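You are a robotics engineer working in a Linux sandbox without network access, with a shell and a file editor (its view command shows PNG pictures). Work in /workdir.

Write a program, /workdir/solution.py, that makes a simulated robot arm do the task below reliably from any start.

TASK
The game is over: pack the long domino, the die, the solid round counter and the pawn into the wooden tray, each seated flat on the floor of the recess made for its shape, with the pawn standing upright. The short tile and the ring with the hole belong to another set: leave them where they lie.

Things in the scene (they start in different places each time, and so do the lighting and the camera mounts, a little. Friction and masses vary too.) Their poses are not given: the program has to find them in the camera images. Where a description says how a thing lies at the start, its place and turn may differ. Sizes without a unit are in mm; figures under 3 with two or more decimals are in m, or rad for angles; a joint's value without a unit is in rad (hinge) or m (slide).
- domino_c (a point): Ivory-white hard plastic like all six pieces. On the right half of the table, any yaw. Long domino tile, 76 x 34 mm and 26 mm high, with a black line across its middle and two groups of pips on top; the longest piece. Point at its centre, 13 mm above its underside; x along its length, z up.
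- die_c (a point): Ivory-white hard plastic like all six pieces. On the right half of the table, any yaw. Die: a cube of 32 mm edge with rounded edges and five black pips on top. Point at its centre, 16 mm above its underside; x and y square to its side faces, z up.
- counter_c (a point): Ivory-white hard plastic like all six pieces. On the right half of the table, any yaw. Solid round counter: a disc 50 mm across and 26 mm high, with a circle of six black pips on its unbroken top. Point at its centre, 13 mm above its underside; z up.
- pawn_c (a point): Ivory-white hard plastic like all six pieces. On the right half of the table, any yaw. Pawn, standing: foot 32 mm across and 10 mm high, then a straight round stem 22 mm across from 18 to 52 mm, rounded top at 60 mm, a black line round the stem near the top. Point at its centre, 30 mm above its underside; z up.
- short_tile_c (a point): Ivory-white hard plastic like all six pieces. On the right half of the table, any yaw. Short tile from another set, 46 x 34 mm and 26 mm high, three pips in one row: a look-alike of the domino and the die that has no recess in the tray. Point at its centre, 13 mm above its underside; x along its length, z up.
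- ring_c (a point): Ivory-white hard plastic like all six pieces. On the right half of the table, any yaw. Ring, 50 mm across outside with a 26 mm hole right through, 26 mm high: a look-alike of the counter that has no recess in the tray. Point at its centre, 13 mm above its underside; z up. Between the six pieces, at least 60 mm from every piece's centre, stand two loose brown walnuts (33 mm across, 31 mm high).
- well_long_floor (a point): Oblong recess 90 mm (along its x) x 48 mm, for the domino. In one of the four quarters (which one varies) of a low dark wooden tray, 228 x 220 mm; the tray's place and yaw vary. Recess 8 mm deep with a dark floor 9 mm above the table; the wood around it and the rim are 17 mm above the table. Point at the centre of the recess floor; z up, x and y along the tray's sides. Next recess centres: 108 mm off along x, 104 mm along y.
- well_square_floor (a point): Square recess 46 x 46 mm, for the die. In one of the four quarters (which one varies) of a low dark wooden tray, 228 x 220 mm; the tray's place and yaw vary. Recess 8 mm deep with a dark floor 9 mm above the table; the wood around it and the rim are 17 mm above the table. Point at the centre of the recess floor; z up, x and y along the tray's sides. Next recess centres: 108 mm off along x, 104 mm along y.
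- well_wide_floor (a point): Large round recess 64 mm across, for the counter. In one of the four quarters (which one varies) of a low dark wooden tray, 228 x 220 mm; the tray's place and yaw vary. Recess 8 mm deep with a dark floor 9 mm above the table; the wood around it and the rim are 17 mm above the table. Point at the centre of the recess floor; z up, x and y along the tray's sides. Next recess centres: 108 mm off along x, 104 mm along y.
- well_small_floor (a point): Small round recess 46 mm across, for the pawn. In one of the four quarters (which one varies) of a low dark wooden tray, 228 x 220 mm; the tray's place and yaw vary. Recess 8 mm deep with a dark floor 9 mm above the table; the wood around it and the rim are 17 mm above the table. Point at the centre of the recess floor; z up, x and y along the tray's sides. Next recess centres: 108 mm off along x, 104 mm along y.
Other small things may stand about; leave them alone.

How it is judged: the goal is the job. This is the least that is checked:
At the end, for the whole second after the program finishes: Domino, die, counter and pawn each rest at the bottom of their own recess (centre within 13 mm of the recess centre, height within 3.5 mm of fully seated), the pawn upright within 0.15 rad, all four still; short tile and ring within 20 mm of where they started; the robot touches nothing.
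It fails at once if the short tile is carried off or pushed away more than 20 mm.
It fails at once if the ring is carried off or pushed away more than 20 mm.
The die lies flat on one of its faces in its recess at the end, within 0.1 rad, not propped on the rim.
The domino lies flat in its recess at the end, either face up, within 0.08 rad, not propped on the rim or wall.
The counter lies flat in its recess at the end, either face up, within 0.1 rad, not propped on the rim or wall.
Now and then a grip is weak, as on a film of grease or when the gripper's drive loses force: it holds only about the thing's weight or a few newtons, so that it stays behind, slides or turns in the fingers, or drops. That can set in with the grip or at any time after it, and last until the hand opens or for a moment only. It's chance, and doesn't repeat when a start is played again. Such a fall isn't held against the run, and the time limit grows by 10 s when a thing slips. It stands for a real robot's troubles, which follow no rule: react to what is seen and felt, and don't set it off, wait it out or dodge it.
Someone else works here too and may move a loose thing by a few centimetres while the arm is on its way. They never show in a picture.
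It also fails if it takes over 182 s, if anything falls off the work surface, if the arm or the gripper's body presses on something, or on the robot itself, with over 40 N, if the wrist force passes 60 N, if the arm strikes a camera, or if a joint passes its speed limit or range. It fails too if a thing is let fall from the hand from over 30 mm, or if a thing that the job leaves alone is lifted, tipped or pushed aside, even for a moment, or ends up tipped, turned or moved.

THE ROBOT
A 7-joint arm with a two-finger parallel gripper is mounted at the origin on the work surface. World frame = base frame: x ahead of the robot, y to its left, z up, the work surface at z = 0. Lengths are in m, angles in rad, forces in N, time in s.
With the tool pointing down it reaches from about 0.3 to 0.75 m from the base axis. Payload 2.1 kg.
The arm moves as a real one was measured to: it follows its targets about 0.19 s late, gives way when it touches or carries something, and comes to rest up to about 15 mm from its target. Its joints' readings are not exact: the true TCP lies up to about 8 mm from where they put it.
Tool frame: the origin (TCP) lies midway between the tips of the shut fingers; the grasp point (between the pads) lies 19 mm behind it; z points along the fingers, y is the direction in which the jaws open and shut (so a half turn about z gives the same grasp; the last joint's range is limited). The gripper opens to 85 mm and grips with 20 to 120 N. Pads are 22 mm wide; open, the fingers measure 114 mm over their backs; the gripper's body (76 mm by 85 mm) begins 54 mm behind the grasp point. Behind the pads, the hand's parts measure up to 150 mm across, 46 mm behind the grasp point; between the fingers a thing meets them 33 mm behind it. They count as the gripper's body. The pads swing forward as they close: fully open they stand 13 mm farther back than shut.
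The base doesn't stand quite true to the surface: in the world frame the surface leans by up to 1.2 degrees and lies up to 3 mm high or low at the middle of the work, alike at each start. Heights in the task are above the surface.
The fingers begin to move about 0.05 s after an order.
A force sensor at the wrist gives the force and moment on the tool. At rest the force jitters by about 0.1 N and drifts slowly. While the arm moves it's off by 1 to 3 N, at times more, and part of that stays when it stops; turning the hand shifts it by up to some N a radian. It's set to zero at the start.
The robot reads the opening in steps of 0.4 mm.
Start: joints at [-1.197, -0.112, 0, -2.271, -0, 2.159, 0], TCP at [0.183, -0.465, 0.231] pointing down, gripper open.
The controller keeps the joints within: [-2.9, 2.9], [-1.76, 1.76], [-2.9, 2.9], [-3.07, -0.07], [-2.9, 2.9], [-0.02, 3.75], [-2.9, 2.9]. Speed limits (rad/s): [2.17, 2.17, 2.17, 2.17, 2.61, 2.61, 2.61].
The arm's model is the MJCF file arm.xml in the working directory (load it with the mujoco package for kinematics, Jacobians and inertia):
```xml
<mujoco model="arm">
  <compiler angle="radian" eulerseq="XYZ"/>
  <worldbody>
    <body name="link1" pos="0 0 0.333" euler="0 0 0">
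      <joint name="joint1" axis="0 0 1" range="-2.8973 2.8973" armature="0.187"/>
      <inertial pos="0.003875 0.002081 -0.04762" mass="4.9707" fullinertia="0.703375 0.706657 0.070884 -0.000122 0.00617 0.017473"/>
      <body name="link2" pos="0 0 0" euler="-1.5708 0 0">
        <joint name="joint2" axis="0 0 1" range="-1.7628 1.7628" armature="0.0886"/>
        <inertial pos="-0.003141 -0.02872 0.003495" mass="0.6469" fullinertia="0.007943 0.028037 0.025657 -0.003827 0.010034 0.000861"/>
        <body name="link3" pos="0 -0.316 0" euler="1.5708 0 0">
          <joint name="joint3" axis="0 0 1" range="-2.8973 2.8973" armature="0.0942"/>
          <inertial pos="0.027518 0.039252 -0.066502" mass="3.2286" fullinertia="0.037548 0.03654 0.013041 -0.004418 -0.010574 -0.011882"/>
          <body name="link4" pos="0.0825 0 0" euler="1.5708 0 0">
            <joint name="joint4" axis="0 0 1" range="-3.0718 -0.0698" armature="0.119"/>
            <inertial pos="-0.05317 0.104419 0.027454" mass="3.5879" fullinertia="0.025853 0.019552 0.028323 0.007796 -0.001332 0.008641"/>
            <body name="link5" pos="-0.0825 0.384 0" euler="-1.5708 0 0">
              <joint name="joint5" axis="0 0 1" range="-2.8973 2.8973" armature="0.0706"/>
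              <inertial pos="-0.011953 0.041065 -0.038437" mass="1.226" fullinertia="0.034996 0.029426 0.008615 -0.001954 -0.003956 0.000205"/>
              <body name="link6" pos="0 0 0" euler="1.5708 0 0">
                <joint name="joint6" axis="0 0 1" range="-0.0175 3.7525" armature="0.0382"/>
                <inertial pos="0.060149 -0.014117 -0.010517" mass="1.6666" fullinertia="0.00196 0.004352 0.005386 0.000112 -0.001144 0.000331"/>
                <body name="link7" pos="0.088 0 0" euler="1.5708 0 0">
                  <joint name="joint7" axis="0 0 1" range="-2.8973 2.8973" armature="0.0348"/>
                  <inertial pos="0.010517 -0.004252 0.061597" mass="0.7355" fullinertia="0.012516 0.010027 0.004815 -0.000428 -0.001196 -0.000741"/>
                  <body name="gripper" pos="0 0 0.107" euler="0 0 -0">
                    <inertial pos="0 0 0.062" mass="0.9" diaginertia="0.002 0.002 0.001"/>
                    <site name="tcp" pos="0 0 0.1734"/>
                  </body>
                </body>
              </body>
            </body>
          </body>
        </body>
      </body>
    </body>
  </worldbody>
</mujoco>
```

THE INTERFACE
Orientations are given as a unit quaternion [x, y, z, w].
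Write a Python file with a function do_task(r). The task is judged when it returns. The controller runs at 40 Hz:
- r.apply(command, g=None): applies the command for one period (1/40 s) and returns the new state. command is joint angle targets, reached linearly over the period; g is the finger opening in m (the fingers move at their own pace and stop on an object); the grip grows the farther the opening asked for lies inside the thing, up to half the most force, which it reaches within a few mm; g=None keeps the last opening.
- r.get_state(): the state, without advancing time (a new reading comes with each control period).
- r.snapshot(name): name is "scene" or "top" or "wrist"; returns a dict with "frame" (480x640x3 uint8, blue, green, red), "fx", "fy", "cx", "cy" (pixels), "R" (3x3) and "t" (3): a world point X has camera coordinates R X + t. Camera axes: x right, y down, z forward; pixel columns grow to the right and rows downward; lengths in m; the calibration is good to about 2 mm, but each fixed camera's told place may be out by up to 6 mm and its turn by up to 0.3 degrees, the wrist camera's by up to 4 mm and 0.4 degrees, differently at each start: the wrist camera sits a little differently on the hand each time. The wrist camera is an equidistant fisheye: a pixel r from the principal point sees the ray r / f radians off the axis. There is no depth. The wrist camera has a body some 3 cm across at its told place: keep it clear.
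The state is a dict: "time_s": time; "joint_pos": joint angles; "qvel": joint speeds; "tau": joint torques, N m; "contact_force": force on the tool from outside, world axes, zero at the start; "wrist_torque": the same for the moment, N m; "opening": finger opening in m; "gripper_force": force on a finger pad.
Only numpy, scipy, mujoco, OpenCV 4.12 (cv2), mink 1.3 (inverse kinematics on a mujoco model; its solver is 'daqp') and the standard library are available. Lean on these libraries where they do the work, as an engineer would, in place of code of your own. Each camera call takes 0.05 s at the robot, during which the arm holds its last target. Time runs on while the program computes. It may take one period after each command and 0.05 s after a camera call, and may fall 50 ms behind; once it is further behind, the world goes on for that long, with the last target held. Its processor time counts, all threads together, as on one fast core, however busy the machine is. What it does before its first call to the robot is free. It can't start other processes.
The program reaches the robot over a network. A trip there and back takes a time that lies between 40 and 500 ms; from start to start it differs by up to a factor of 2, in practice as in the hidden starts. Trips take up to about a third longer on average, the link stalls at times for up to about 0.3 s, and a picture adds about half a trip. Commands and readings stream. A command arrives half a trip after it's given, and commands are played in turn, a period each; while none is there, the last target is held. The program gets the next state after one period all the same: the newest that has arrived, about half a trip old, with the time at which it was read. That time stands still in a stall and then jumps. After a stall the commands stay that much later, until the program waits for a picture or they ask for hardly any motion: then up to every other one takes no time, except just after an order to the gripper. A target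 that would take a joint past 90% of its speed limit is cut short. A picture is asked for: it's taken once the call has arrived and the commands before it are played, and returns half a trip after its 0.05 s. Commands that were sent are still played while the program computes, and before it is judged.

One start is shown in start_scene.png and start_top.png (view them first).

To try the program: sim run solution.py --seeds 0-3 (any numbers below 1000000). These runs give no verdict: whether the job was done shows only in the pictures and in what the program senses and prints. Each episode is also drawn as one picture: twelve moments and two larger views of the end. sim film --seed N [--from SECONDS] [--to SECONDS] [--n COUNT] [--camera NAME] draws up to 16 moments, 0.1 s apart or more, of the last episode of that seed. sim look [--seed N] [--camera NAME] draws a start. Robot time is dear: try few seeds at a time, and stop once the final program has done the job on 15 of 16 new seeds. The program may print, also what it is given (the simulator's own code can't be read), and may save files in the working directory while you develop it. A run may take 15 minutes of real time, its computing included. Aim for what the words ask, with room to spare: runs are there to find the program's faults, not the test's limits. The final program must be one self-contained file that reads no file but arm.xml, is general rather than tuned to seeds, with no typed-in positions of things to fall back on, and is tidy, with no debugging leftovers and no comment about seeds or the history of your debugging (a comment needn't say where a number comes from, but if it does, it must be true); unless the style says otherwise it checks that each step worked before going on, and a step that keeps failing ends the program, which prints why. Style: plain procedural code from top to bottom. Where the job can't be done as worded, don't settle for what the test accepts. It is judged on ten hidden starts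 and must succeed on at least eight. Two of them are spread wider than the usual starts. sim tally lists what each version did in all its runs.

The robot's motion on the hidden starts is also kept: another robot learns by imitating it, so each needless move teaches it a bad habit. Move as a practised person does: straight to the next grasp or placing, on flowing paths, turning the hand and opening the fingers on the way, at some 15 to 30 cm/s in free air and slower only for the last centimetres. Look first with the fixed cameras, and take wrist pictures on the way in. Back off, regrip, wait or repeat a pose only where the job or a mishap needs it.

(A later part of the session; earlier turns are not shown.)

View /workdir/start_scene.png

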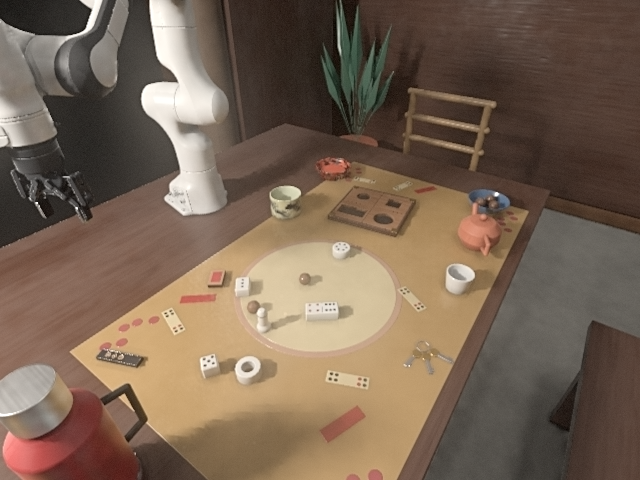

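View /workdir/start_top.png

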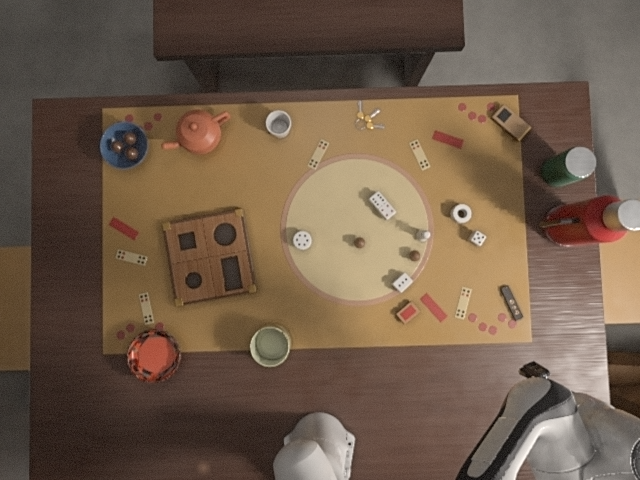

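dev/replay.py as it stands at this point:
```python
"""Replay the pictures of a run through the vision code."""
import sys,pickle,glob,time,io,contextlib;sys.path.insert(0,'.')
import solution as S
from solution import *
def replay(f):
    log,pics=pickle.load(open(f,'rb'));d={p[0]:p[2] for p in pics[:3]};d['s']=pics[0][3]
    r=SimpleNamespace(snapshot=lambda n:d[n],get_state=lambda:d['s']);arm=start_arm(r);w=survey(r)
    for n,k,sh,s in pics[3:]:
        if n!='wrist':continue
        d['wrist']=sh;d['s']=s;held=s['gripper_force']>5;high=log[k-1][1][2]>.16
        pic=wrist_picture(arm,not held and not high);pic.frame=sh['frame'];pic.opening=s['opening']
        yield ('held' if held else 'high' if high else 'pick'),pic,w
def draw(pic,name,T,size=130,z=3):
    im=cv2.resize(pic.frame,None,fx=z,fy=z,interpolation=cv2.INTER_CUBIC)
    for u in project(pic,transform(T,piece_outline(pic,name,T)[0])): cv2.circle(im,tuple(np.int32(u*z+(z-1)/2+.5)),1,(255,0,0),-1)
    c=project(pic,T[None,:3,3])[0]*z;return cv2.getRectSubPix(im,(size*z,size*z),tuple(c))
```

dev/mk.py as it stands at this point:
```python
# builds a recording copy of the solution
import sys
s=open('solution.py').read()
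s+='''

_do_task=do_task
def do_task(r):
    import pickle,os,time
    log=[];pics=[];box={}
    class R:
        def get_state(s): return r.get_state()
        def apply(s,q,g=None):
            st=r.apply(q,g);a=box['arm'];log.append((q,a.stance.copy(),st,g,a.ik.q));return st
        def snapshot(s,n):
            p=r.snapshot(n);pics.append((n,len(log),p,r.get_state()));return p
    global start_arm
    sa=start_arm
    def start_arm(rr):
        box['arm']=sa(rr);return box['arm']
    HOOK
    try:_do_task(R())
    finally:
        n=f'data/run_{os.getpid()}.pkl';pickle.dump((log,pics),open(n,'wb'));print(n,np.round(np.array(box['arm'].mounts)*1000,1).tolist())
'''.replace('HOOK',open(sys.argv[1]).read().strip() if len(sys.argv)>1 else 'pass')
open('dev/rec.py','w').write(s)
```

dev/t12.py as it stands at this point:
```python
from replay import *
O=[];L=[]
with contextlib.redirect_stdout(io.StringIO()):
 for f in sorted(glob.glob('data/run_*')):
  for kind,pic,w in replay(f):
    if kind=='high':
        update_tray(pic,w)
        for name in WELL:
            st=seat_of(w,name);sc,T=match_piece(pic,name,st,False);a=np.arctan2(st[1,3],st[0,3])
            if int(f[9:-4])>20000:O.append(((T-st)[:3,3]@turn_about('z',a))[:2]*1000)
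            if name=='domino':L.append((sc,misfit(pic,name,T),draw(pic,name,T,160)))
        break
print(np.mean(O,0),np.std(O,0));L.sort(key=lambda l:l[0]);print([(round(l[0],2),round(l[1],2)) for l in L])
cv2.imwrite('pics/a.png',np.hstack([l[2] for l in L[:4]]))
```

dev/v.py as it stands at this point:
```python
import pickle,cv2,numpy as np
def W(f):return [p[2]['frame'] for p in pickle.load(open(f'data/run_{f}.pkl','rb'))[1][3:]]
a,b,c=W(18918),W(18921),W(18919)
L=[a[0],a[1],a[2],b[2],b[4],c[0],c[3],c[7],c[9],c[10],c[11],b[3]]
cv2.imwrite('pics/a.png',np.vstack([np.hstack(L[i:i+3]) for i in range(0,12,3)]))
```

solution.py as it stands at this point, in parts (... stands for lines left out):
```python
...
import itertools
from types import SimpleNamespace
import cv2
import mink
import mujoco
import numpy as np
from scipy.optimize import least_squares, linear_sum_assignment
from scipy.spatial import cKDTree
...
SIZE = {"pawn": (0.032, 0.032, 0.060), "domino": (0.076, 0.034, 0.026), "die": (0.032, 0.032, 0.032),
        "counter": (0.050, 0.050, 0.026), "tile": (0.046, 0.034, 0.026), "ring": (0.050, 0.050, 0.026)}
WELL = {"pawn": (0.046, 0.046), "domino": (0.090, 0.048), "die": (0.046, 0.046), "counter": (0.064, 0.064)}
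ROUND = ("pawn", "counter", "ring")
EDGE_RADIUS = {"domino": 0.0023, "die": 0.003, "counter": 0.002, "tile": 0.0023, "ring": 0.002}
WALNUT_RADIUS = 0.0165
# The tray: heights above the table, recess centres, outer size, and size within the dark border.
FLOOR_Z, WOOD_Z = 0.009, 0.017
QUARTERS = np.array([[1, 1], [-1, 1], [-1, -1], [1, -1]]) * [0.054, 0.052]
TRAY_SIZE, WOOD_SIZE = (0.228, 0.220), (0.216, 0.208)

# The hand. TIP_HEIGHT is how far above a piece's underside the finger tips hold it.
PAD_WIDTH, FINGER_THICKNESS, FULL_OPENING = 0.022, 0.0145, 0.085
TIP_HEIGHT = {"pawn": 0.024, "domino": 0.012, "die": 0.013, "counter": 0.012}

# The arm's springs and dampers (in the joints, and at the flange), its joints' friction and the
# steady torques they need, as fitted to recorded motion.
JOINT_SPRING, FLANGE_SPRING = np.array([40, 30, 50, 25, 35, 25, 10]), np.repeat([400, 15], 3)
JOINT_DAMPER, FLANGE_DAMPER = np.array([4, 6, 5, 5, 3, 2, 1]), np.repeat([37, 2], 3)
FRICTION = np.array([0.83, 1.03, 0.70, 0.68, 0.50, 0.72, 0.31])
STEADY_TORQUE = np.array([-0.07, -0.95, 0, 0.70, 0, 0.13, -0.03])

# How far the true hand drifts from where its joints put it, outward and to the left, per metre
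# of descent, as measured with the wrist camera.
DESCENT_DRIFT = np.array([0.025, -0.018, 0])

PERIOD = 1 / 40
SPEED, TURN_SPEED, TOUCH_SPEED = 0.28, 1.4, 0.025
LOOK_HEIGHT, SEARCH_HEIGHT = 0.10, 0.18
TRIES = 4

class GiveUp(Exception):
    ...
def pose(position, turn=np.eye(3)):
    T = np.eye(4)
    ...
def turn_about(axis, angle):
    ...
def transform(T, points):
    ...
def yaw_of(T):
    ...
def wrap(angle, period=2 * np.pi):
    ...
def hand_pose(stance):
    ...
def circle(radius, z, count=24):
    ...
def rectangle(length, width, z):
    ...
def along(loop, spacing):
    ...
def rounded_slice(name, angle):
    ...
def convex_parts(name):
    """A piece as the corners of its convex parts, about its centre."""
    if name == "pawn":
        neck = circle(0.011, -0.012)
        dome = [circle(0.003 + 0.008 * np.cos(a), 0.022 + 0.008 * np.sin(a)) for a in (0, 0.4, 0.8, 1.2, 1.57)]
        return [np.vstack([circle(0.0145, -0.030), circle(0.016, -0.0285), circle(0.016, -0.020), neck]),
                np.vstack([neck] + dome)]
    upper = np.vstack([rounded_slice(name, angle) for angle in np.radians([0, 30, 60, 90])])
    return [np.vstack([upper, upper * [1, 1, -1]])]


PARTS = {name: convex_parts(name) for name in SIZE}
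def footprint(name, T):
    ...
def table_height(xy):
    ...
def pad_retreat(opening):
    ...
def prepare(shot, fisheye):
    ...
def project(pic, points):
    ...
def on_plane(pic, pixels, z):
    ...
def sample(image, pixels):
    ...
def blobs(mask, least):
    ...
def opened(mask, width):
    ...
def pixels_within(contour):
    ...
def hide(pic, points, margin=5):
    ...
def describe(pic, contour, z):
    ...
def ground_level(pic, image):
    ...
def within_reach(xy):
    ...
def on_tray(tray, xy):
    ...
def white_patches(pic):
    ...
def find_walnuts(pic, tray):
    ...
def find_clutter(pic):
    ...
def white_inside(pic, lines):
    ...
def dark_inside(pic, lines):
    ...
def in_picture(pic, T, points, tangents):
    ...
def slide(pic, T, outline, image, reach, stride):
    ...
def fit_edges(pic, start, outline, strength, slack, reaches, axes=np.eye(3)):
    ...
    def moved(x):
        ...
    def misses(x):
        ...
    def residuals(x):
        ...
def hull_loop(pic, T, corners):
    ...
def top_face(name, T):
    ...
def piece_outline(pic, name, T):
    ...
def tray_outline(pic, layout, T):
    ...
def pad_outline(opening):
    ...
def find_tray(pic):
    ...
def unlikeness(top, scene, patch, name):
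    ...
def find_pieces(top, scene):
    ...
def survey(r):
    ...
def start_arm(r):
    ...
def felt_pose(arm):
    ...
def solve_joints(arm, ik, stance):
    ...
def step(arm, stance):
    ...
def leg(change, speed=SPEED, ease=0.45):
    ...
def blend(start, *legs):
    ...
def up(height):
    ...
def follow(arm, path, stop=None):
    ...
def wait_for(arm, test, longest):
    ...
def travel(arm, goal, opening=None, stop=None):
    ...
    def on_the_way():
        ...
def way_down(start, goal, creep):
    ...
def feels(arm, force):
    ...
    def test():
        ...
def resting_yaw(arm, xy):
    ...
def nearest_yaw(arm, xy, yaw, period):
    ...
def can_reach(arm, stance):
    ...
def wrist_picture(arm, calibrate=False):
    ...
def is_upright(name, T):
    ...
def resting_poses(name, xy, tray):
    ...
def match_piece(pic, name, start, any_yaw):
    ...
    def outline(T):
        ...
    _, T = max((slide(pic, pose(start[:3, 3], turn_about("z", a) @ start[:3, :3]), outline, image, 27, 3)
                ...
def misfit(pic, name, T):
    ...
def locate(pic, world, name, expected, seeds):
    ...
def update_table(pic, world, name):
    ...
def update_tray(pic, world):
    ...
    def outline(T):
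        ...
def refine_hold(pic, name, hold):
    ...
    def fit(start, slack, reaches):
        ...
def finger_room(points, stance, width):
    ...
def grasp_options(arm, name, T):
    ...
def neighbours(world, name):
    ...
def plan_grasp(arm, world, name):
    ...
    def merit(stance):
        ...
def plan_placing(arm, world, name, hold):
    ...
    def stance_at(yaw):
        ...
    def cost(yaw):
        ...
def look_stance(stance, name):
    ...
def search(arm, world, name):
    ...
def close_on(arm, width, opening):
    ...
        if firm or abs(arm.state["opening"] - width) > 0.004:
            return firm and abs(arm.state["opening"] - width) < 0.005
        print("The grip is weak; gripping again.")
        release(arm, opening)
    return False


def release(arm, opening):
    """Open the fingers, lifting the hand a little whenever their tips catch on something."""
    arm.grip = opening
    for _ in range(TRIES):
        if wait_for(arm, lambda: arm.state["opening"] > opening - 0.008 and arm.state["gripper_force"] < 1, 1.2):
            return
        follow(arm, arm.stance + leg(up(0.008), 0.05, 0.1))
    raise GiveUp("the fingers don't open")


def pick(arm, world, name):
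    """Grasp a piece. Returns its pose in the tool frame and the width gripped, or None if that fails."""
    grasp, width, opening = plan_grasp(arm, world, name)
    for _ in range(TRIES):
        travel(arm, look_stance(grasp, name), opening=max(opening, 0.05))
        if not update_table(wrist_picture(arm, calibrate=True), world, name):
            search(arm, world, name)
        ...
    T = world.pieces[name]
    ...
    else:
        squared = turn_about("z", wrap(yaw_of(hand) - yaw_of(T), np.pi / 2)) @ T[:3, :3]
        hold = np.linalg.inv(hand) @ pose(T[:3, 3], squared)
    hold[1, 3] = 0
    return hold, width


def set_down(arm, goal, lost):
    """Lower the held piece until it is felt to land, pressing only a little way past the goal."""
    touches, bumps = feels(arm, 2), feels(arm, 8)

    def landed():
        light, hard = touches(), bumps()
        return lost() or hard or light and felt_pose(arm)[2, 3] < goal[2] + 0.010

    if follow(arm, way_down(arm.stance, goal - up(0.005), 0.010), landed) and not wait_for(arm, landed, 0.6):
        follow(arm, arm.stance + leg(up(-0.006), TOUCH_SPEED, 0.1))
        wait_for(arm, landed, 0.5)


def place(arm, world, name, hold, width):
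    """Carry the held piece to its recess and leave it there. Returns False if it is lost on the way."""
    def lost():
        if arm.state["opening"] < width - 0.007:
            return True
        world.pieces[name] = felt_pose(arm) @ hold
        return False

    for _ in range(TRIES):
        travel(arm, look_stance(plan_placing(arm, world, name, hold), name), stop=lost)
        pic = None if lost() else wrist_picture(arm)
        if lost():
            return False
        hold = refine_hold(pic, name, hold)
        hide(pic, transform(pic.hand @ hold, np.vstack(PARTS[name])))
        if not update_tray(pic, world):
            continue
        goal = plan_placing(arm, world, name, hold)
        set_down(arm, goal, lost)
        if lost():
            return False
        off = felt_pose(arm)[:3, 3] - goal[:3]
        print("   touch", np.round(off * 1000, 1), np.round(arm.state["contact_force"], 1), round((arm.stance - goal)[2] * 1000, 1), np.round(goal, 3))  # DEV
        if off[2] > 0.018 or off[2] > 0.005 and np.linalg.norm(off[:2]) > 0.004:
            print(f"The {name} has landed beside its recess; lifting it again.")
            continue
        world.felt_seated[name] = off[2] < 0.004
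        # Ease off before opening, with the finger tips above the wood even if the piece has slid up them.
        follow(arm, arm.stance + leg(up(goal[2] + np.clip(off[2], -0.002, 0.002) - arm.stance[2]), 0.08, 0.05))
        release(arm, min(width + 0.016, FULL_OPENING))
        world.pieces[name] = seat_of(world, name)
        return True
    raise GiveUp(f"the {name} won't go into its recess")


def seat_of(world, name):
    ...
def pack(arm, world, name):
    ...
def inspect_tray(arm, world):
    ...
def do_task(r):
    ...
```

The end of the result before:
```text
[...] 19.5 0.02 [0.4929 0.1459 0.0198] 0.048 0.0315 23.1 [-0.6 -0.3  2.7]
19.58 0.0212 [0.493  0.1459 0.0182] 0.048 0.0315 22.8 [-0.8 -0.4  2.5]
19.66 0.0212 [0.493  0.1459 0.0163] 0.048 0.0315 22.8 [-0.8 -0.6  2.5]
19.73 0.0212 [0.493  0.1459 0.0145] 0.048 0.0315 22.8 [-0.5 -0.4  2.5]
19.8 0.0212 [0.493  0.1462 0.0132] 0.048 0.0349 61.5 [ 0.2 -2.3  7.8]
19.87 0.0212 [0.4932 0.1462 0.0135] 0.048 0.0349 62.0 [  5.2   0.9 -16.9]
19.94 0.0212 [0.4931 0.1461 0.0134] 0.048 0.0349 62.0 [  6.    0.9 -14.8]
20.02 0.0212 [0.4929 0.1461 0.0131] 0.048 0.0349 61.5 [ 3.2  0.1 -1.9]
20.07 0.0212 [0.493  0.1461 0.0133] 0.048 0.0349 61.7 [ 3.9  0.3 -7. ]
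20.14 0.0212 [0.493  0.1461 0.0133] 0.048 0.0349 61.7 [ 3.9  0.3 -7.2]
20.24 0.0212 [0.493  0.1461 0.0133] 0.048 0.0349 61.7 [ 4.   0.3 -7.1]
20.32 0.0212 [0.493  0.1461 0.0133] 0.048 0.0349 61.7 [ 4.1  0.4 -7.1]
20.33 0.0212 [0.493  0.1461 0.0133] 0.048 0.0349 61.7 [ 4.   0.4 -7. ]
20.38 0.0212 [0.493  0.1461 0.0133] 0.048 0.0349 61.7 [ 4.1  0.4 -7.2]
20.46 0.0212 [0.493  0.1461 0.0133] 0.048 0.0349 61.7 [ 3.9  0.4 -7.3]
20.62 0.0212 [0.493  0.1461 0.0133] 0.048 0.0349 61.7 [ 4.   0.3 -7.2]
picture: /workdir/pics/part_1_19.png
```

```bash
cd /workdir; python - <<'E'
s=open('solution.py').read()
a=s.index('def set_down');b=s.index('def place(')
s=s[:a]+'''def set_down(arm, world, goal, width, lost):
    """Lower the held piece until it lands.

    It is pressed down only a little, and the finger tips stay above the wood: in a weak grip the
    piece slides up them, and tips that enter the recess jam in it as they open.
    """
    touches, bumps = feels(arm, 2), feels(arm, 8)

    def landed():
        light, hard, height = touches(), bumps(), felt_pose(arm)[2, 3] - goal[2]
        return lost() or hard or height < (0.010 if light else 0.0015)

    wood = transform(world.tray, np.r_[transform(np.linalg.inv(world.tray), goal[:3])[:2], WOOD_Z])[2]
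    lowest = wood + 0.0015 + PAD_WIDTH / 2 * abs(np.sin(goal[4])) - pad_retreat(width) * np.cos(goal[4])
    if follow(arm, way_down(arm.stance, goal + up(max(-0.004, lowest - goal[2])), 0.009), landed):
        wait_for(arm, landed, 0.8)


'''+s[b:]
s=s.replace("set_down(arm, goal, lost)","set_down(arm, world, goal, width, lost)")
a=s.index("        # Ease off before opening");b=s.index("        world.pieces[name] = seat_of")
s=s[:a]+'''        arm.grip = min(width + 0.016, FULL_OPENING)
        follow(arm, arm.stance + leg(up(max(goal[2] - arm.stance[2], 0)), 0.05, 0.1))
        release(arm, arm.grip)
'''+s[b:]
a=s.index('def release');b=s.index('def pick(')
s=s[:a]+'''def release(arm, opening):
    """Open the fingers. If their tips jam against something, close them a little and lift them clear."""
    for _ in range(TRIES):
        arm.grip = opening
        if wait_for(arm, lambda: arm.state["opening"] > opening - 0.008 and arm.state["gripper_force"] < 1, 1.2):
            return
        arm.grip = max(arm.state["opening"] - 0.003, 0)
        follow(arm, arm.stance + leg(up(0.007), 0.02, 0.3))
    raise GiveUp("the fingers don't open")


'''+s[b:]
s=s.replace('{"pawn": 0.024, "domino": 0.012, "die": 0.013, "counter": 0.012}','{"pawn": 0.024, "domino": 0.0125, "die": 0.014, "counter": 0.0125}')
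s=s.replace("np.array([0.025, -0.018, 0])","np.array([0.017, -0.018, 0])")
open('solution.py','w').write(s)
E
cat > dev/t13.py <<'E'
from replay import *
L=[]
with contextlib.redirect_stdout(io.StringIO()):
 for f in sorted(glob.glob('data/run_*')):
  for kind,pic,w in replay(f):
    update_table(pic,w,'pawn');sc,T=match_piece(pic,'pawn',w.pieces['pawn'],False);L.append((sc,misfit(pic,'pawn',T),draw(pic,'pawn',T,100,4)));break
L.sort(key=lambda l:l[0]);print([(round(float(l[0]),2),round(float(l[1]),2)) for l in L])
cv2.imwrite('pics/a.png',np.vstack([np.hstack([l[2] for l in L[i:i+4]]) for i in (0,4)]))
E
python dev/t13.py
```

View /workdir/pics/a.png

```text
[(0.63, 0.0), (0.64, 0.0), (0.64, 0.0), (0.66, 0.0), (0.66, 0.0), (0.67, 0.0), (0.68, 0.0), (0.69, 0.0), (0.69, 0.0), (0.7, 0.0), (0.7, 0.0), (0.71, 0.0), (0.71, 0.0), (0.71, 0.0), (0.71, 0.0), (0.71, 0.0), (0.74, 0.0), (0.74, 0.0), (0.75, 0.0), (0.75, 0.0), (0.75, 0.0), (0.77, 0.0), (0.8, 0.0)]
```

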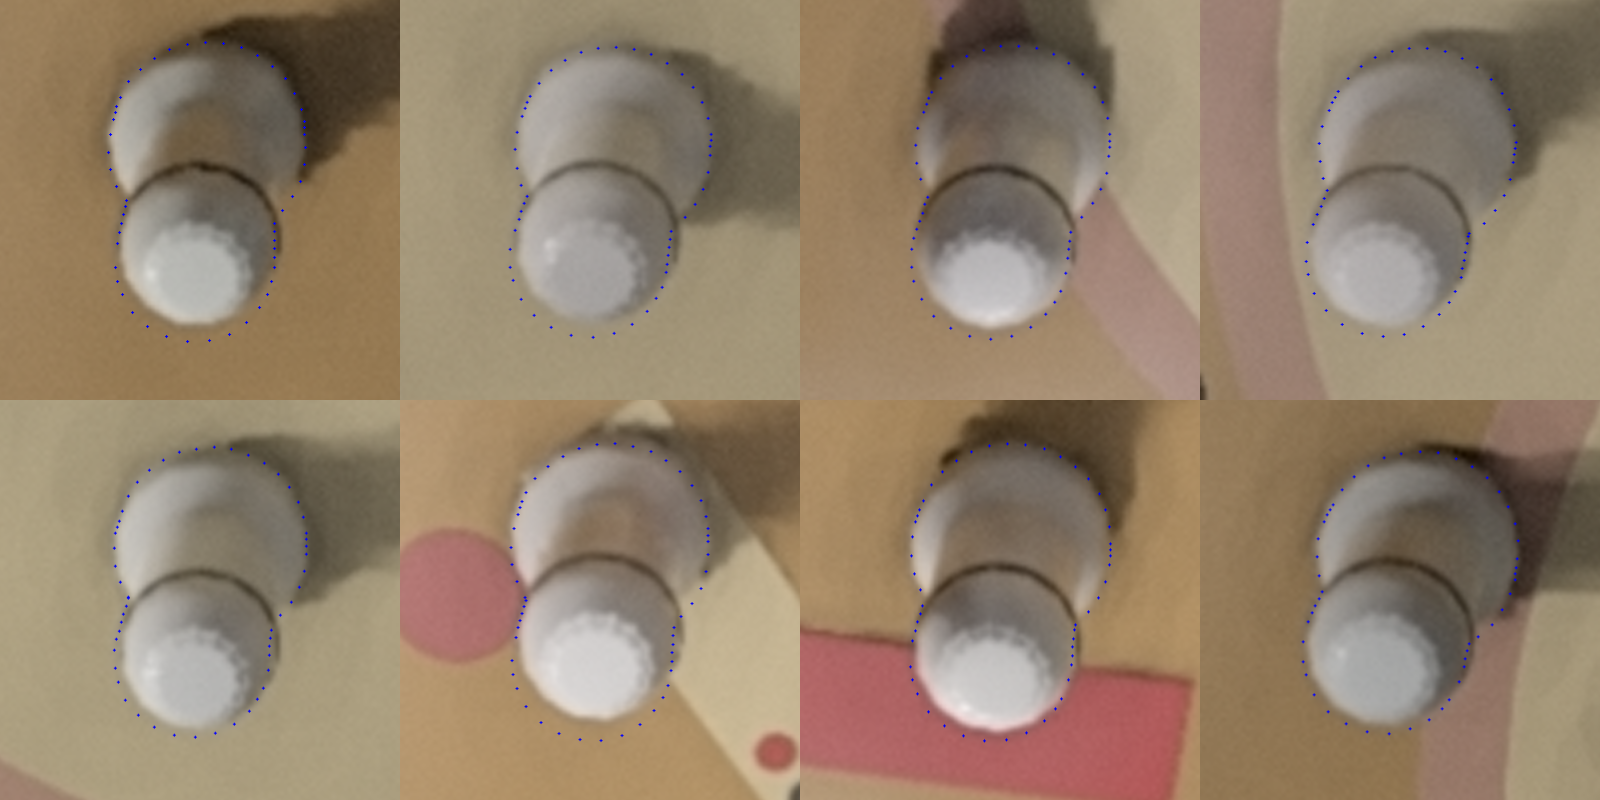

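```bash
cd /workdir; cat > dev/t14.py <<'E'
from replay import *
C=[]
with contextlib.redirect_stdout(io.StringIO()):
 for f in sorted(glob.glob('data/run_*')):
  for i,(kind,pic,w) in enumerate(replay(f)):
    if i>1:break
    if kind=='pick':
        update_table(pic,w,'pawn');C.append((0 if is_upright('pawn',w.pieces['pawn']) else 2,pic,w.pieces['pawn'].copy()))
    else:C.append((1,pic,pic.hand@pose([0,0,.024-.001-.03],np.diag([1,-1,-1]))))
def ev():
    R=[[],[],[]];name='pawn'
    for h,pic,T in C:
        sc,T2=fit_edges(pic,T,lambda T:piece_outline(pic,name,T),white_inside,[.004,.001,.0007,0,0,0] if h==1 else [.01,.01,.0007,0,0,.1*h],(10,5,3) if h else (6,3),pic.hand[:3,:3] if h==1 else np.eye(3))
        R[h].append(sc)
    return np.round([np.mean(R[0]),np.min(R[0]),np.mean(R[1]),np.min(R[1]),np.mean(R[2])],2)
out=[]
for z1,r2,r3,ch in itertools.product((.018,.020,.022),(.008,.009,.010),(.004,.0055,.007),(.0005,.002)):
    neck=circle(.011,-.012)
    S.PARTS['pawn']=[np.vstack([circle(.016-ch,-.03),circle(.016,-.03+ch),circle(.016,-.02),neck]),np.vstack([neck,circle(.011,z1),circle(r2,.026),circle(r3,.03)])]
    out.append((z1,r2,r3,ch,ev()))
for o in sorted(out,key=lambda o:-o[4][[0,2]].sum())[:10]:print(o)
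E
python dev/t14.py
```

```text
(0.02, 0.008, 0.007, 0.002, array([0.86, 0.71, 0.59, 0.43, 0.9 ], dtype=float32))
(0.018, 0.008, 0.007, 0.002, array([0.84, 0.75, 0.59, 0.53, 0.88], dtype=float32))
(0.018, 0.008, 0.0055, 0.0005, array([0.86, 0.81, 0.56, 0.36, 0.86], dtype=float32))
(0.018, 0.009, 0.007, 0.002, array([0.82, 0.68, 0.6 , 0.47, 0.88], dtype=float32))
(0.02, 0.009, 0.007, 0.002, array([0.84, 0.7 , 0.58, 0.44, 0.88], dtype=float32))
(0.018, 0.008, 0.007, 0.0005, array([0.82, 0.75, 0.58, 0.45, 0.88], dtype=float32))
(0.02, 0.008, 0.007, 0.0005, array([0.83, 0.68, 0.57, 0.42, 0.88], dtype=float32))
(0.022, 0.008, 0.007, 0.002, array([0.81, 0.66, 0.59, 0.46, 0.89], dtype=float32))
(0.022, 0.009, 0.007, 0.002, array([0.81, 0.66, 0.59, 0.46, 0.89], dtype=float32))
(0.022, 0.009, 0.0055, 0.0005, array([0.78, 0.61, 0.61, 0.37, 0.89], dtype=float32))
```

```bash
cd /workdir; python - <<'E'
s=open('solution.py').read()
a=s.index('        neck = circle');b=s.index('    upper = np.vstack')
s=s[:a]+'''        foot = [(0.0145, -0.030), (0.016, -0.0285), (0.016, -0.020), (0.011, -0.012)]
        stem = [(0.011, -0.012), (0.011, 0.019), (0.0085, 0.026), (0.0065, 0.030)]
        return [np.vstack([circle(radius, z) for radius, z in profile]) for profile in (foot, stem)]
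'''+s[b:]
open('solution.py','w').write(s)
h=open('dev/hook_drop.txt').read()
h=h.replace("DROP='pd';DROP_AT=36","DROP='pdce';rng=np.random.default_rng(os.getpid());AT={c:int(rng.integers(30,75)) for c in DROP}").replace("drop['t']==DROP_AT","drop['t']==AT[cls]")
open('dev/hook_drop.txt','w').write(h)
E
python dev/mk.py dev/hook_drop.txt; sim run dev/rec.py --seeds 23-26 > dev/out5.txt; cut -c1-170 dev/out5.txt
```

```text
seed 23: ran (72.58 s, 0.98 s of it while the program computed)
  peaks (forces smoothed over 0.04 s; joint_speed as a share of its limit): {'wrist_N': 12.29, 'joint_speed': 0.64}; upsets: ['domino was moved 27 mm at 3.4 s']
  printed:
    pawn 0.0
       grasp room 90 [ 0.562 -0.013  0.024 -0.023  0.   ]
       locate pawn 0.9 1 [ 4.5  1.7 -0.1] True
       locate domino 0.96 2 [25.3 13.6  0.2] True
       locate ring 0.5 2 [ 5.2 -3.4 -0. ] True
       grasp room 68 [ 0.567 -0.011  0.024 -0.019  0.   ]
       grip [1.3 0.5 0.4] 0.019968 59
    HOOK drop p [0.57735708 0.26166203 0.115      0.41961279 0.        ]
    The pawn has slipped out of the fingers; fetching it.
    pawn 8.7833
       grasp room 259 [0.574 0.171 0.037 0.289 0.   ]
       locate pawn 0.79 5 [-12.2 164.7 -16.9] False
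       grasp room 708 [ 0.561  0.337  0.026 -1.276 -0.6  ]
       locate pawn 0.72 1 [ 0.9 -3.6  0.1] False
       grasp room 715 [ 0.562  0.333  0.026 -1.289 -0.6  ]
       grip [-0.2  0.7 -1.2] 0.020352000000000002 37
       hold 0.2 0.2 [ 1.7  0.1 -0.1] [0. 0. 0.]
       tray 1.0 [-1.4 -1.3 -1.1] [-3.  8.]
       touch [-0.1 -3.8  0.1] [ 0.2  0.4 -1.4] -4.0 [ 0.575  0.289  0.04  -1.365  1.101]
    domino 20.5083
       grasp room 63 [ 0.564 -0.115  0.012 -0.479  0.   ]
       locate domino 0.95 1 [-1.6  0.8  0.5] True
       locate ring 0.95 1 [-0.4 -4.1  0.1] True
       grasp room 65 [ 0.563 -0.114  0.013 -0.48   0.   ]
       grip [ 1.  -0.5  0.3] 0.033408 23
    HOOK drop d [ 0.55138108  0.13380479  0.1        -0.30676359  0.        ]
    The domino has slipped out of the fingers; fetching it.
    domino 27.8417
       grasp room 0 [ 0.551  0.125  0.011 -0.312  0.   ]
       locate domino 0.53 9 [ 4.4 34.  14.1] True
       locate pawn 0.95 1 [ 4.6 -1.4  0. ] True
       grasp room 121 [ 0.555  0.159  0.025 -0.466  0.   ]
       grip [ 0.6  1.2 -0.1] 0.033408 25
       hold 0.36 0.79 [ 0.2 -0.9  3.5] [-0.     0.474  0.   ]
       tray 0.99 [-0.9  0.   0.8] [-9.  1.]
       touch [ 2.7 -2.8  6.8] [-3.8 -1.   4.6] -1.1 [ 0.547  0.186  0.023 -0.268  0.475]
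    counter 34.6833
       grasp room 5 [ 0.518 -0.33   0.01  -0.639  0.   ]
       locate counter 0.93 1 [-2.5 -7.1 -0.2] True
       locate tile 0.82 1 [ 0.7 -8.6  0. ] True
       grasp room 14 [ 0.516 -0.338  0.01  -0.913  0.   ]
       grip [ 0.4 -0.3  0.3] 0.048384 49
    HOOK drop c [ 0.47643244 -0.0370413   0.1        -0.35188721  0.        ]
    The counter has slipped out of the fingers; fetching it.
    counter 42.0167
       grasp room 112 [ 0.471  0.005  0.01  -0.322  0.   ]
       locate counter 0.92 1 [ -1.2 -22.3   0. ] True
       grasp room 134 [ 0.47  -0.017  0.01  -0.37   0.   ]
       grip [ 2.1 -0.8  1. ] 0.048 63
       hold 0.78 0.78 [-0.2  0.4 -0.2] [0. 0. 0.]
       tray 0.92 [0.  1.6 1.3] [ 0. -5.]
       touch [-0.1 -0.1  1.2] [-0.7  1.2 -0.6] -3.8 [ 0.445  0.217  0.019  0.123 -0.   ]
    die 49.425
       grasp room 207 [ 0.384 -0.477  0.016 -1.56   0.   ]
       locate die 0.83 1 [-2.7 -4.  -0.3] True
       grasp room 188 [ 0.381 -0.481  0.016 -1.33   0.   ]
       grip [ 1.6 -0.4  1.1] 0.03072 60
    HOOK drop e [ 0.40920087 -0.234748    0.1        -1.00188301  0.        ]
    The die has slipped out of the fingers; fetching it.
    die 57.15
       grasp room 189 [ 0.415 -0.189  0.015 -0.94   0.   ]
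       locate die 0.33 3 [236.4  68.6  -2.7] True
       locate die 0.82 2 [-15.2 -23.1   0.2] True
       grasp room 165 [ 0.399 -0.213  0.015  0.399  0.   ]
       locate die 0.93 1 [-0.7 -0.3  0.2] True
       grasp room 168 [ 0.399 -0.213  0.015  0.397  0.   ]
       grip [ 1.8 -0.9  1.3] 0.03072 60
       hold 0.7 0.7 [-0.   0.3  0.2] [0. 0. 0.]
       tray 0.99 [ 1.4 -1.2 -0.3] [-5. -3.]
       touch [-0.4 -1.1  0.9] [-1.7  0.2 -1.4] -4.0 [ 0.472  0.317  0.024  1.303 -0.   ]
       tray 0.99 [-0.9  0.3 -0.9] [-4. -2.]
       locate pawn 0.89 1 [ 5.7 -2.7 -0. ] True
       locate domino 0.95 1 [ 3.7 -0.4  0.4] True
       locate die 0.9 1 [ 0.4 -1.1 -0.1] True
       locate counter 0.96 1 [0.4 0.4 0.2] True
    All four pieces sit in their recesses.
    data/run_4477.pkl [[-1.8, 3.2, 3.1], [-1.8, 3.2, 3.0], [-1.8, 3.2, 2.9], [-2.4, 2.9, 1.7], [-1.9, 3.2, 2.9], [-2.1, 3.1, 2.6], [-2.2, 3.1, 3.0], [-1.9, 3.3, 3.0], [-1
seed 24: ran (82.65 s, 1.43 s of it while the program computed)
  peaks (forces smoothed over 0.04 s; joint_speed as a share of its limit): {'wrist_N': 9.15, 'joint_speed': 0.61}; upsets: ['domino was moved 35 mm at 2.0 s']
  printed:
    pawn 0.0
       grasp room 102 [ 0.659 -0.113  0.023 -0.17   0.   ]
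       locate pawn 0.84 1 [ 10.9 -11.4  -0. ] True
       grasp room 104 [ 0.67  -0.125  0.023 -0.184  0.   ]
       grip [ 0.6 -0.2  0.6] 0.019968 59
    HOOK drop p [0.67090466 0.12542384 0.115      0.184187   0.        ]
    The pawn has slipped out of the fingers; fetching it.
    pawn 7.5583
       grasp room 13 [0.67  0.066 0.022 1.538 0.   ]
       locate pawn 0.74 3 [ 12.2  -2.5 -16.6] False
       grasp room 24 [ 0.682  0.062  0.012  1.611 -0.6  ]
       grip [-0.2 -2.  -1.6] 0.020352000000000002 37
    The pawn has slipped out of the fingers; fetching it.
    pawn 12.35
       grasp room 14 [0.684 0.065 0.022 1.617 0.   ]
       locate pawn 0.79 3 [  2.6   0.5 -16.5] False
       grasp room 17 [ 0.686  0.064  0.012  1.603 -0.6  ]
       grip [-0.1 -2.1 -1.5] 0.020352000000000002 36
       hold 0.37 0.37 [-2.6  0.1  0. ] [0. 0. 0.]
       tray 1.0 [-1.   0.5 -1.9] [ 4. -6.]
       touch [1.9 0.1 4.6] [-1.1 -0.9  2.5] -4.0 [0.67  0.14  0.041 1.722 1.105]
    die 20.8583
       grasp room 60 [ 0.523 -0.169  0.014  1.957  0.   ]
       locate die 0.93 1 [-4.   1.1 -0.5] True
       locate tile 0.88 1 [-4.  -0.9 -0.2] True
       grasp room 67 [ 0.519 -0.168  0.013  1.875  0.   ]
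       grip [ 0.4 -1.1  0.5] 0.03072 61
    HOOK drop e [0.60100541 0.05809745 0.1        1.71472859 0.        ]
    The die has slipped out of the fingers; fetching it.
    die 27.3667
       grasp room 57 [0.618 0.101 0.026 1.688 0.   ]
       locate die 0.91 2 [  8.5 -87.3 -13.8] True
       locate pawn -0.57 1 [3.9 2.3 0. ] True
       grasp room 150 [0.626 0.013 0.012 1.958 0.   ]
       locate die 0.93 1 [-1.1  0.2 -0.4] True
       locate pawn -1.0 1 [-11.9   2.9   0. ] True
       grasp room 150 [0.625 0.013 0.012 1.954 0.   ]
       grip [ 0.9 -1.6  0.6] 0.03072 61
       hold 0.75 0.75 [-0.1  0.2  0.2] [0. 0. 0.]
       tray 0.94 [1.1 0.2 1.4] [ 7. -4.]
       touch [-0.9 -1.2 -0.7] [ 0.7 -0.2 -1.1] -3.9 [0.669 0.245 0.021 1.582 0.   ]
    domino 34.8667
       grasp room 48 [ 0.404 -0.34   0.014 -0.31   0.   ]
       locate domino 0.88 2 [-39.3 -16.    0.8] True
       locate counter -0.05 3 [-6.6 -4.3  0. ] True
       grasp room 16 [ 0.351 -0.352  0.015 -0.284  0.   ]
       grip [ 1.2 -1.3  1.3] 0.03264 62
    HOOK drop d [ 0.41595552 -0.16936223  0.1        -0.19342078  0.        ]
    The domino has slipped out of the fingers; fetching it.
    domino 41.95
       grasp room 44 [ 0.423 -0.125  0.013 -0.167  0.   ]
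       locate domino 0.83 2 [ -7.  -19.    0.5] True
       locate tile 0.89 1 [ 0.1  2.7 -0. ] True
       grasp room 52 [ 0.423 -0.145  0.013 -0.196  0.   ]
       grip [ 2.3 -2.   0.4] 0.033408 23
       hold 0.86 0.86 [-0.7  0.5 -0.3] [0. 0. 0.]
       tray 0.86 [-1.2  1.5  2.1] [ 2. -0.]
       touch [-0.6 -1.7  0.9] [ 0.3 -0.1 -1.6] -3.1 [ 0.564  0.247  0.02   0.011 -0.   ]
    counter 48.8667
       grasp room 128 [ 0.428 -0.448  0.012 -1.211  0.   ]
       locate counter 0.98 1 [-9.5 -1.9 -0.1] True
       grasp room 137 [ 0.418 -0.45   0.012 -1.224  0.   ]
       grip [-0.  -1.2  0.8] 0.048 64
    HOOK drop c [ 0.47369317 -0.22186539  0.1        -0.81204646  0.        ]
    The counter has slipped out of the fingers; fetching it.
    counter 56.5333
       grasp room 88 [ 0.484 -0.178  0.01  -0.763  0.   ]
       locate counter 0.93 2 [-12.9 -22.3  -0.2] True
       locate tile 0.82 1 [-2.1 -0.6 -0.2] True
       grasp room 105 [ 0.471 -0.201  0.01  -0.813  0.   ]
       grip [ 0.8 -1.9  1.1] 0.048 63
       hold 0.92 0.92 [ 0.3  0.4 -0.5] [0. 0. 0.]
       tray 0.99 [-1.4  0.1 -1.2] [ 0. -3.]
       touch [-0.4 -1.1  0.8] [ 0.7  0.1 -1.1] -3.7 [ 0.562  0.143  0.018 -0.16  -0.   ]
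       tray 0.95 [ 0.  -1.1 -0.7] [ 1. -7.]
       locate pawn 0.51 3 [  6.4  -4.9 -12.1] False
    The pawn doesn't sit in its recess.
       locate domino 1.0 1 [ 0.7 -1.7  0.7] True
       locate die 0.96 1 [ 0.1 -2.   0. ] True
       locate counter 1.0 1 [-0.1 -0.8  0.2] True
    pawn 65.1083
       grasp room 166 [ 0.675  0.137  0.025  2.142 -0.6  ]
       locate pawn 0.68 3 [-4.5 -2.2 16.5] True
       locate die 0.95 1 [-0.2 -1.9 -0.1] True
       locate counter 0.81 1 [ 1.8 -2.6 -0.1] True
       grasp room 146 [0.67  0.136 0.036 2.142 0.   ]
       grip [ 0.6 -1.6 -0.8] 0.019968 60
       hold 0.2 0.2 [ 2.4  0.1 -0.1] [0. 0. 0.]
       tray 0.96 [ 1.7 -0.2 -1. ] [-1. -1.]
       touch [ 0.8 -1.3  6.8] [ 0.8 -0.3  1.7] -3.7 [0.671 0.141 0.029 2.154 0.   ]
       tray 0.97 [1.1 1.2 1.4] [6. 0.]
       locate pawn 0.7 3 [-4.2  7.8  0. ] True
    The pawn doesn't sit in its recess.
       locate domino 0.83 1 [ 0.7 -1.6  0.1] True
       locate die 0.89 1 [ 0.5 -1.7 -0.1] True
       locate counter 0.93 1 [-0.1 -0.8  0.3] True
    pawn 73.4833
       grasp room 80 [0.667 0.152 0.032 2.035 0.   ]
       locate pawn 0.53 9 [ 2.4 -9.8 -0. ] True
       locate die 0.96 1 [-0.1  0.4 -0.1] True
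       locate counter 0.96 1 [ 0.3  0.1 -0.3] True
       grasp room 103 [0.669 0.142 0.032 2.02  0.   ]
       grip [ 0.8 -2.5 -0.6] 0.020352000000000002 47
       hold 0.18 0.6 [ 2.2  0.  -1.1] [ 0.     0.311 -0.   ]
       tray 0.94 [-1.2 -1.3 -1.4] [ 1. -0.]
       touch [-1.4  0.1  0.4] [-5.4  1.4 16.6] -3.9 [0.673 0.136 0.031 2.024 0.316]
       tray 0.99 [1.3 1.1 1.4] [6. 1.]
       locate pawn 1.0 1 [ 1.2 -1.1  0. ] True
       locate domino 0.87 1 [ 0.7 -1.5  0.1] True
       locate die 0.92 1 [ 0.5 -1.6 -0.1] True
       locate counter 0.93 1 [-0.2 -0.8  0.3] True
    All four pieces sit in their recesses.
    data/run_4479.pkl [[2.3, -0.1, -0.9], [3.5, -0.4, 1.1], [2.1, -0.1, -1.1], [2.2, -0.1, -1.2], [3.6, -0.3, -1.7], [3.3, -0.3, 0.8], [2.1, -0.1, -1.4], [1.9, -0.2, -1.6
seed 25: ran (72.25 s, 0.74 s of it while the program computed)
  peaks (forces smoothed over 0.04 s; joint_speed as a share of its limit): {'wrist_N': 29.08, 'joint_speed': 0.67}
  printed:
    pawn 0.0
       grasp room 61 [ 0.538 -0.163  0.025 -0.294  0.   ]
       locate pawn 0.79 1 [11.3 -6.9 -0.1] True
       locate die 0.4 1 [ 6.5 -5.6 -0. ] True
       locate counter 0.82 1 [ 6.2 -5.1 -0.5] True
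       locate ring 0.98 1 [ 6.2 -6.   0.2] True
       grasp room 76 [ 0.549 -0.17   0.024 -0.3    0.   ]
       grip [ 1.8 -0.2  0.4] 0.019968 59
    HOOK drop p [0.49842736 0.13256604 0.115      0.26383734 0.        ]
    The pawn has slipped out of the fingers; fetching it.
    pawn 8.2833
       grasp room 315 [0.498 0.123 0.038 0.243 0.   ]
       locate pawn 0.79 3 [-17.9 -20.3 -16.4] False
       grasp room 380 [ 0.48   0.102  0.028  1.612 -0.6  ]
       grip [ 1.  -1.3 -0.7] 0.019968 15
       hold 0.05 0.69 [-5.1 -0.   8.3] [-0.    0.01  0.  ]
       tray 1.0 [5.6 4.3 2.2] [-11.  -1.]
       touch [-0.5  2.6  0.9] [-0.  -0.1 -0.8] -4.0 [0.488 0.217 0.043 1.809 1.11 ]
    counter 18.3
       grasp room 323 [ 0.458 -0.076  0.01   1.227  0.   ]
       locate counter 0.92 1 [ 3.2  1.9 -0.4] True
       grasp room 321 [ 0.461 -0.074  0.009  1.232  0.   ]
       grip [ 1.6 -0.5  1.2] 0.048 63
       hold 0.84 0.84 [ 0.1  0.1 -0.2] [0. 0. 0.]
       tray 1.0 [-0.8  0.3 -1. ] [-8.  2.]
    HOOK drop c [0.48071359 0.10542369 0.09990741 1.60629846 0.        ]
    The counter has slipped out of the fingers; fetching it.
    counter 25.675
       grasp room 225 [0.481 0.105 0.023 1.605 0.   ]
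       locate counter 0.7 3 [-2.6  4.3 -0.6] True
       locate pawn 0.56 3 [ -0.   13.7 -12.9] False
       grasp room 204 [0.479 0.109 0.023 1.615 0.   ]
       grip [ 1.8 -0.2  0.9] 0.047616 62
       hold 0.48 0.83 [-0.5 -0.6  0.8] [-0.     0.484  0.   ]
       tray 1.0 [ 0.   0.1 -0. ] [-7.  3.]
       touch [ 2.7  0.4 13.1] [-3.5  0.1  9.2] 0.7 [0.481 0.104 0.02  1.608 0.487]
    die 32.4083
       grasp room 95 [ 0.645 -0.273  0.013  1.539  0.   ]
       locate die 0.87 1 [ 2.7  0.5 -0.2] True
       locate domino 0.77 1 [ 0.4 -4.6 -0.4] True
       grasp room 90 [ 0.647 -0.273  0.013  1.475  0.   ]
       grip [ 1.6 -1.3  0.7] 0.03072 61
    HOOK drop e [ 0.63445571 -0.19292675  0.1         1.47714024  0.        ]
    The die has slipped out of the fingers; fetching it.
    die 38.5417
       grasp room 145 [ 0.628 -0.144  0.013  1.485  0.   ]
       locate die 0.73 2 [ 57.6 -22.2  -0.9] True
       grasp room 214 [ 0.686 -0.166  0.012  1.127  0.   ]
       locate die 0.86 1 [-1.5 -1.5 -0.2] True
       grasp room 213 [ 0.685 -0.168  0.011  1.127  0.   ]
       grip [-0.2 -0.7  0.2] 0.031488 27
       hold 0.76 0.76 [ 1.   0.1 -0. ] [0. 0. 0.]
       tray 0.95 [-0.5 -2.  -2.9] [-6.  5.]
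       touch [-1.  -1.7  0.7] [-0.2  0.1 -0.9] -4.0 [0.587 0.093 0.021 1.482 0.   ]
    domino 46.9917
       grasp room 34 [ 0.531 -0.312  0.012 -0.902  0.   ]
       locate domino 0.91 1 [-1.6  2.6  0.6] True
       locate ring 1.0 1 [-2.4  1.3 -0.3] True
       grasp room 38 [ 0.529 -0.31   0.013 -0.902  0.   ]
       grip [ 1.5 -1.4  1.6] 0.03264 62
    HOOK drop d [ 0.54070222 -0.20167713  0.1        -0.72904804  0.        ]
    The domino has slipped out of the fingers; fetching it.
    domino 53.35
       grasp room 48 [ 0.555 -0.168  0.012 -0.657  0.   ]
       locate domino 0.8 1 [ -9.6 -11.6   0. ] True
       locate ring 0.92 1 [ 1.9 -1.2  0.2] True
       grasp room 38 [ 0.551 -0.184  0.012 -0.593  0.   ]
       grip [ 1.9 -2.8  2.3] 0.03264 62
       hold 0.53 0.53 [ 1.   0.5 -0.5] [0. 0. 0.]
       tray 0.99 [-0.9  0.1  1.7] [-5.  9.]
       touch [-0.7 -2.3  0.9] [ 0.   0.2 -2. ] -4.0 [ 0.604  0.198  0.021 -0.085 -0.   ]
       tray 1.0 [-0.8  0.7 -0.7] [-4.  8.]
       locate pawn 0.97 1 [-0.8  2.7  0. ] True
       locate domino 0.82 1 [-0.9 -2.1  0.3] True
       locate die 0.95 1 [ 0.9 -3.  -0.1] True
       locate counter 0.95 1 [ 2.3 -4.9  0.1] True
    The counter doesn't sit in its recess.
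    counter 62.7583
       grasp room 66 [ 0.48   0.1    0.017 -0.139  0.   ]
       locate counter 0.95 1 [0.7 1.6 0.4] True
       locate pawn 0.79 2 [ -5.3 -11.8  16.2] True
       locate die 0.88 1 [ 2.3 -0.6  0.1] True
       grasp room 68 [ 0.481  0.101  0.018 -0.136  0.   ]
       grip [ 3. -1.  2.] 0.048 62
       hold 0.84 0.84 [ 2.2  0.5 -0.5] [0. 0. 0.]
       tray 1.0 [0.1 1.6 0.6] [-0.  5.]
       touch [-0.4 -1.3  1.4] [ 0.1  0.2 -1.1] -4.0 [ 0.479  0.106  0.019 -0.123 -0.   ]
       tray 1.0 [-0.1 -1.5 -0.6] [-3.  8.]
       locate pawn 0.97 1 [-0.8  2.7  0. ] True
       locate domino 0.83 1 [-0.9 -2.1  0.3] True
       locate die 0.93 1 [ 1.  -3.  -0.1] True
       locate counter 0.96 1 [-0.5 -0.9  0.1] True
    All four pieces sit in their recesses.
    data/run_4484.pkl [[-2.7, 0.3, 0.6], [-3.5, -0.7, -1.2], [-2.8, 0.4, 0.6], [-2.9, 0.7, 0.9], [-2.6, 0.4, 0.7], [-2.5, 0.4, 0.8], [-2.6, 0.5, 0.7], [-2.7, 0.4, 0.7], [
seed 26: ran (61.38 s, 0.54 s of it while the program computed)
  peaks (forces smoothed over 0.04 s; joint_speed as a share of its limit): {'wrist_N': 15.93, 'joint_speed': 0.67}
  printed:
    pawn 0.0
       grasp room 90 [ 0.603 -0.059  0.023 -0.097  0.   ]
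       locate pawn 0.7 1 [14.5 -5.3 -0. ] True
       grasp room 91 [ 0.617 -0.064  0.023 -0.104  0.   ]
       grip [1.  0.  0.4] 0.019968 59
    HOOK drop p [0.48269394 0.22337405 0.115      0.44630766 0.        ]
    The pawn has slipped out of the fingers; fetching it.
    pawn 7.7333
       grasp room 245 [0.464 0.263 0.038 0.515 0.   ]
       locate pawn 0.61 3 [  7.5 -40.3 -16.5] False
       grasp room 214 [ 0.471  0.221  0.027  1.822 -0.6  ]
       grip [ 1.7 -1.2 -0.5] 0.018816 58
       hold 0.27 0.73 [-6.4  0.1  0.3] [0.   0.14 0.  ]
       tray 1.0 [-3.1  2.3  1.1] [ 7. 10.]
       touch [0.2 2.1 0.7] [-0.4 -0.6  4.7] -4.0 [0.435 0.317 0.038 2.014 1.24 ]
    domino 17.425
       grasp room 139 [ 0.432 -0.107  0.013  0.552  0.   ]
       locate domino 0.98 1 [-4.9 -0.7 -0.3] True
       locate counter 0.95 1 [-3.8 -3.5 -0.2] True
       grasp room 144 [ 0.427 -0.108  0.013  0.56   0.   ]
       grip [ 2.6 -1.   2. ] 0.03264 61
    HOOK drop d [0.45051279 0.18720144 0.1        0.18287184 0.        ]
    The domino has slipped out of the fingers; fetching it.
    domino 25.0833
       grasp room 119 [0.449 0.165 0.026 0.212 0.   ]
       locate domino 0.68 2 [ 2.  41.2 -0.6] True
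       locate pawn 0.88 1 [-2.6  1.1  0. ] True
       grasp room 80 [0.451 0.206 0.025 0.153 0.   ]
       grip [1.6 1.  0.9] 0.032256 63
       hold 0.95 0.95 [ 0.6 -0.2  0.7] [0. 0. 0.]
       tray 1.0 [-2.1 -0.3  0.2] [ 4. -1.]
       touch [1.7 0.2 3.3] [-1.7 -0.5  6.6] -4.0 [ 0.45   0.213  0.023  0.148 -0.   ]
    counter 30.8
       grasp room 156 [ 0.428 -0.243  0.011 -0.811  0.   ]
       locate counter 0.93 1 [-2.3  1.   0. ] True
       grasp room 164 [ 0.425 -0.242  0.011 -0.812  0.   ]
       grip [ 1.2 -0.6  0.8] 0.048384 45
    HOOK drop c [ 0.48694621  0.06236337  0.1        -0.2461134   0.        ]
    The counter has slipped out of the fingers; fetching it.
    counter 37.5083
       grasp room 35 [ 0.496  0.106  0.009 -0.517  0.   ]
       locate counter 0.91 2 [ -3.5 -30.3   0.1] True
       grasp room 77 [ 0.493  0.076  0.009 -0.575  0.   ]
       grip [ 1.5 -1.1  0.9] 0.048384 44
       hold 0.85 0.85 [0.  0.6 0. ] [0. 0. 0.]
       tray 0.98 [ 0.5 -0.7 -1.2] [ 9. -6.]
       touch [-0.7 -1.7 -0.5] [-2.4 -1.4  7.3] -3.9 [ 0.543  0.332  0.019 -0.176 -0.   ]
    die 44.15
       grasp room 74 [ 0.57  -0.304  0.014 -0.916  0.   ]
       locate die 0.9 1 [-6.4 -2.9 -0.1] True
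       locate ring 0.81 1 [-6.1 -6.   0.1] True
       grasp room 87 [ 0.564 -0.307  0.014 -0.94   0.   ]
       grip [ 0.4 -0.9  0.8] 0.03072 61
    HOOK drop e [ 0.56082594 -0.06009178  0.1        -0.43757255  0.        ]
    The die has slipped out of the fingers; fetching it.
    die 51.3167
       grasp room 183 [ 0.56  -0.014  0.013 -0.339  0.   ]
       locate die 0.82 2 [ -0.8 -31.2  -0. ] True
       grasp room 98 [ 0.56  -0.045  0.013  0.167  0.   ]
       grip [ 1.8 -1.4  1.2] 0.03072 60
       hold 0.74 0.74 [ 1.4  0.1 -0.1] [0. 0. 0.]
       tray 0.99 [-0.2 -0.1 -0.9] [ 5. -7.]
       touch [-0.9 -0.8  1.2] [-0.6 -0.5 -1.2] -4.0 [ 0.556  0.229  0.023  0.149 -0.   ]
       tray 1.0 [0.4 0.1 0.4] [ 1. -4.]
       locate pawn 1.0 1 [-0.6  1.2  0. ] True
       locate domino 0.99 1 [ 2.6 -0.   0.5] True
       locate die 0.96 1 [-0.9 -0.3 -0. ] True
       locate counter 0.95 1 [-0.3 -0.7  0.1] True
    All four pieces sit in their recesses.
    data/run_4487.pkl [[-3.9, 2.0, 1.3], [-4.2, 1.9, 0.5], [-4.2, 1.9, 0.6], [-2.1, 1.9, 1.2], [-4.5, 1.9, 1.0], [-3.8, 2.0, 1.6], [-3.8, 2.0, 1.5]]
seed 23 drawn, picture: /workdir/pics/film_41_23.png
seed 24 drawn, picture: /workdir/pics/film_41_24.png
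seed 25 drawn, picture: /workdir/pics/film_41_25.png
seed 26 drawn, picture: /workdir/pics/film_41_26.png
4 run
```

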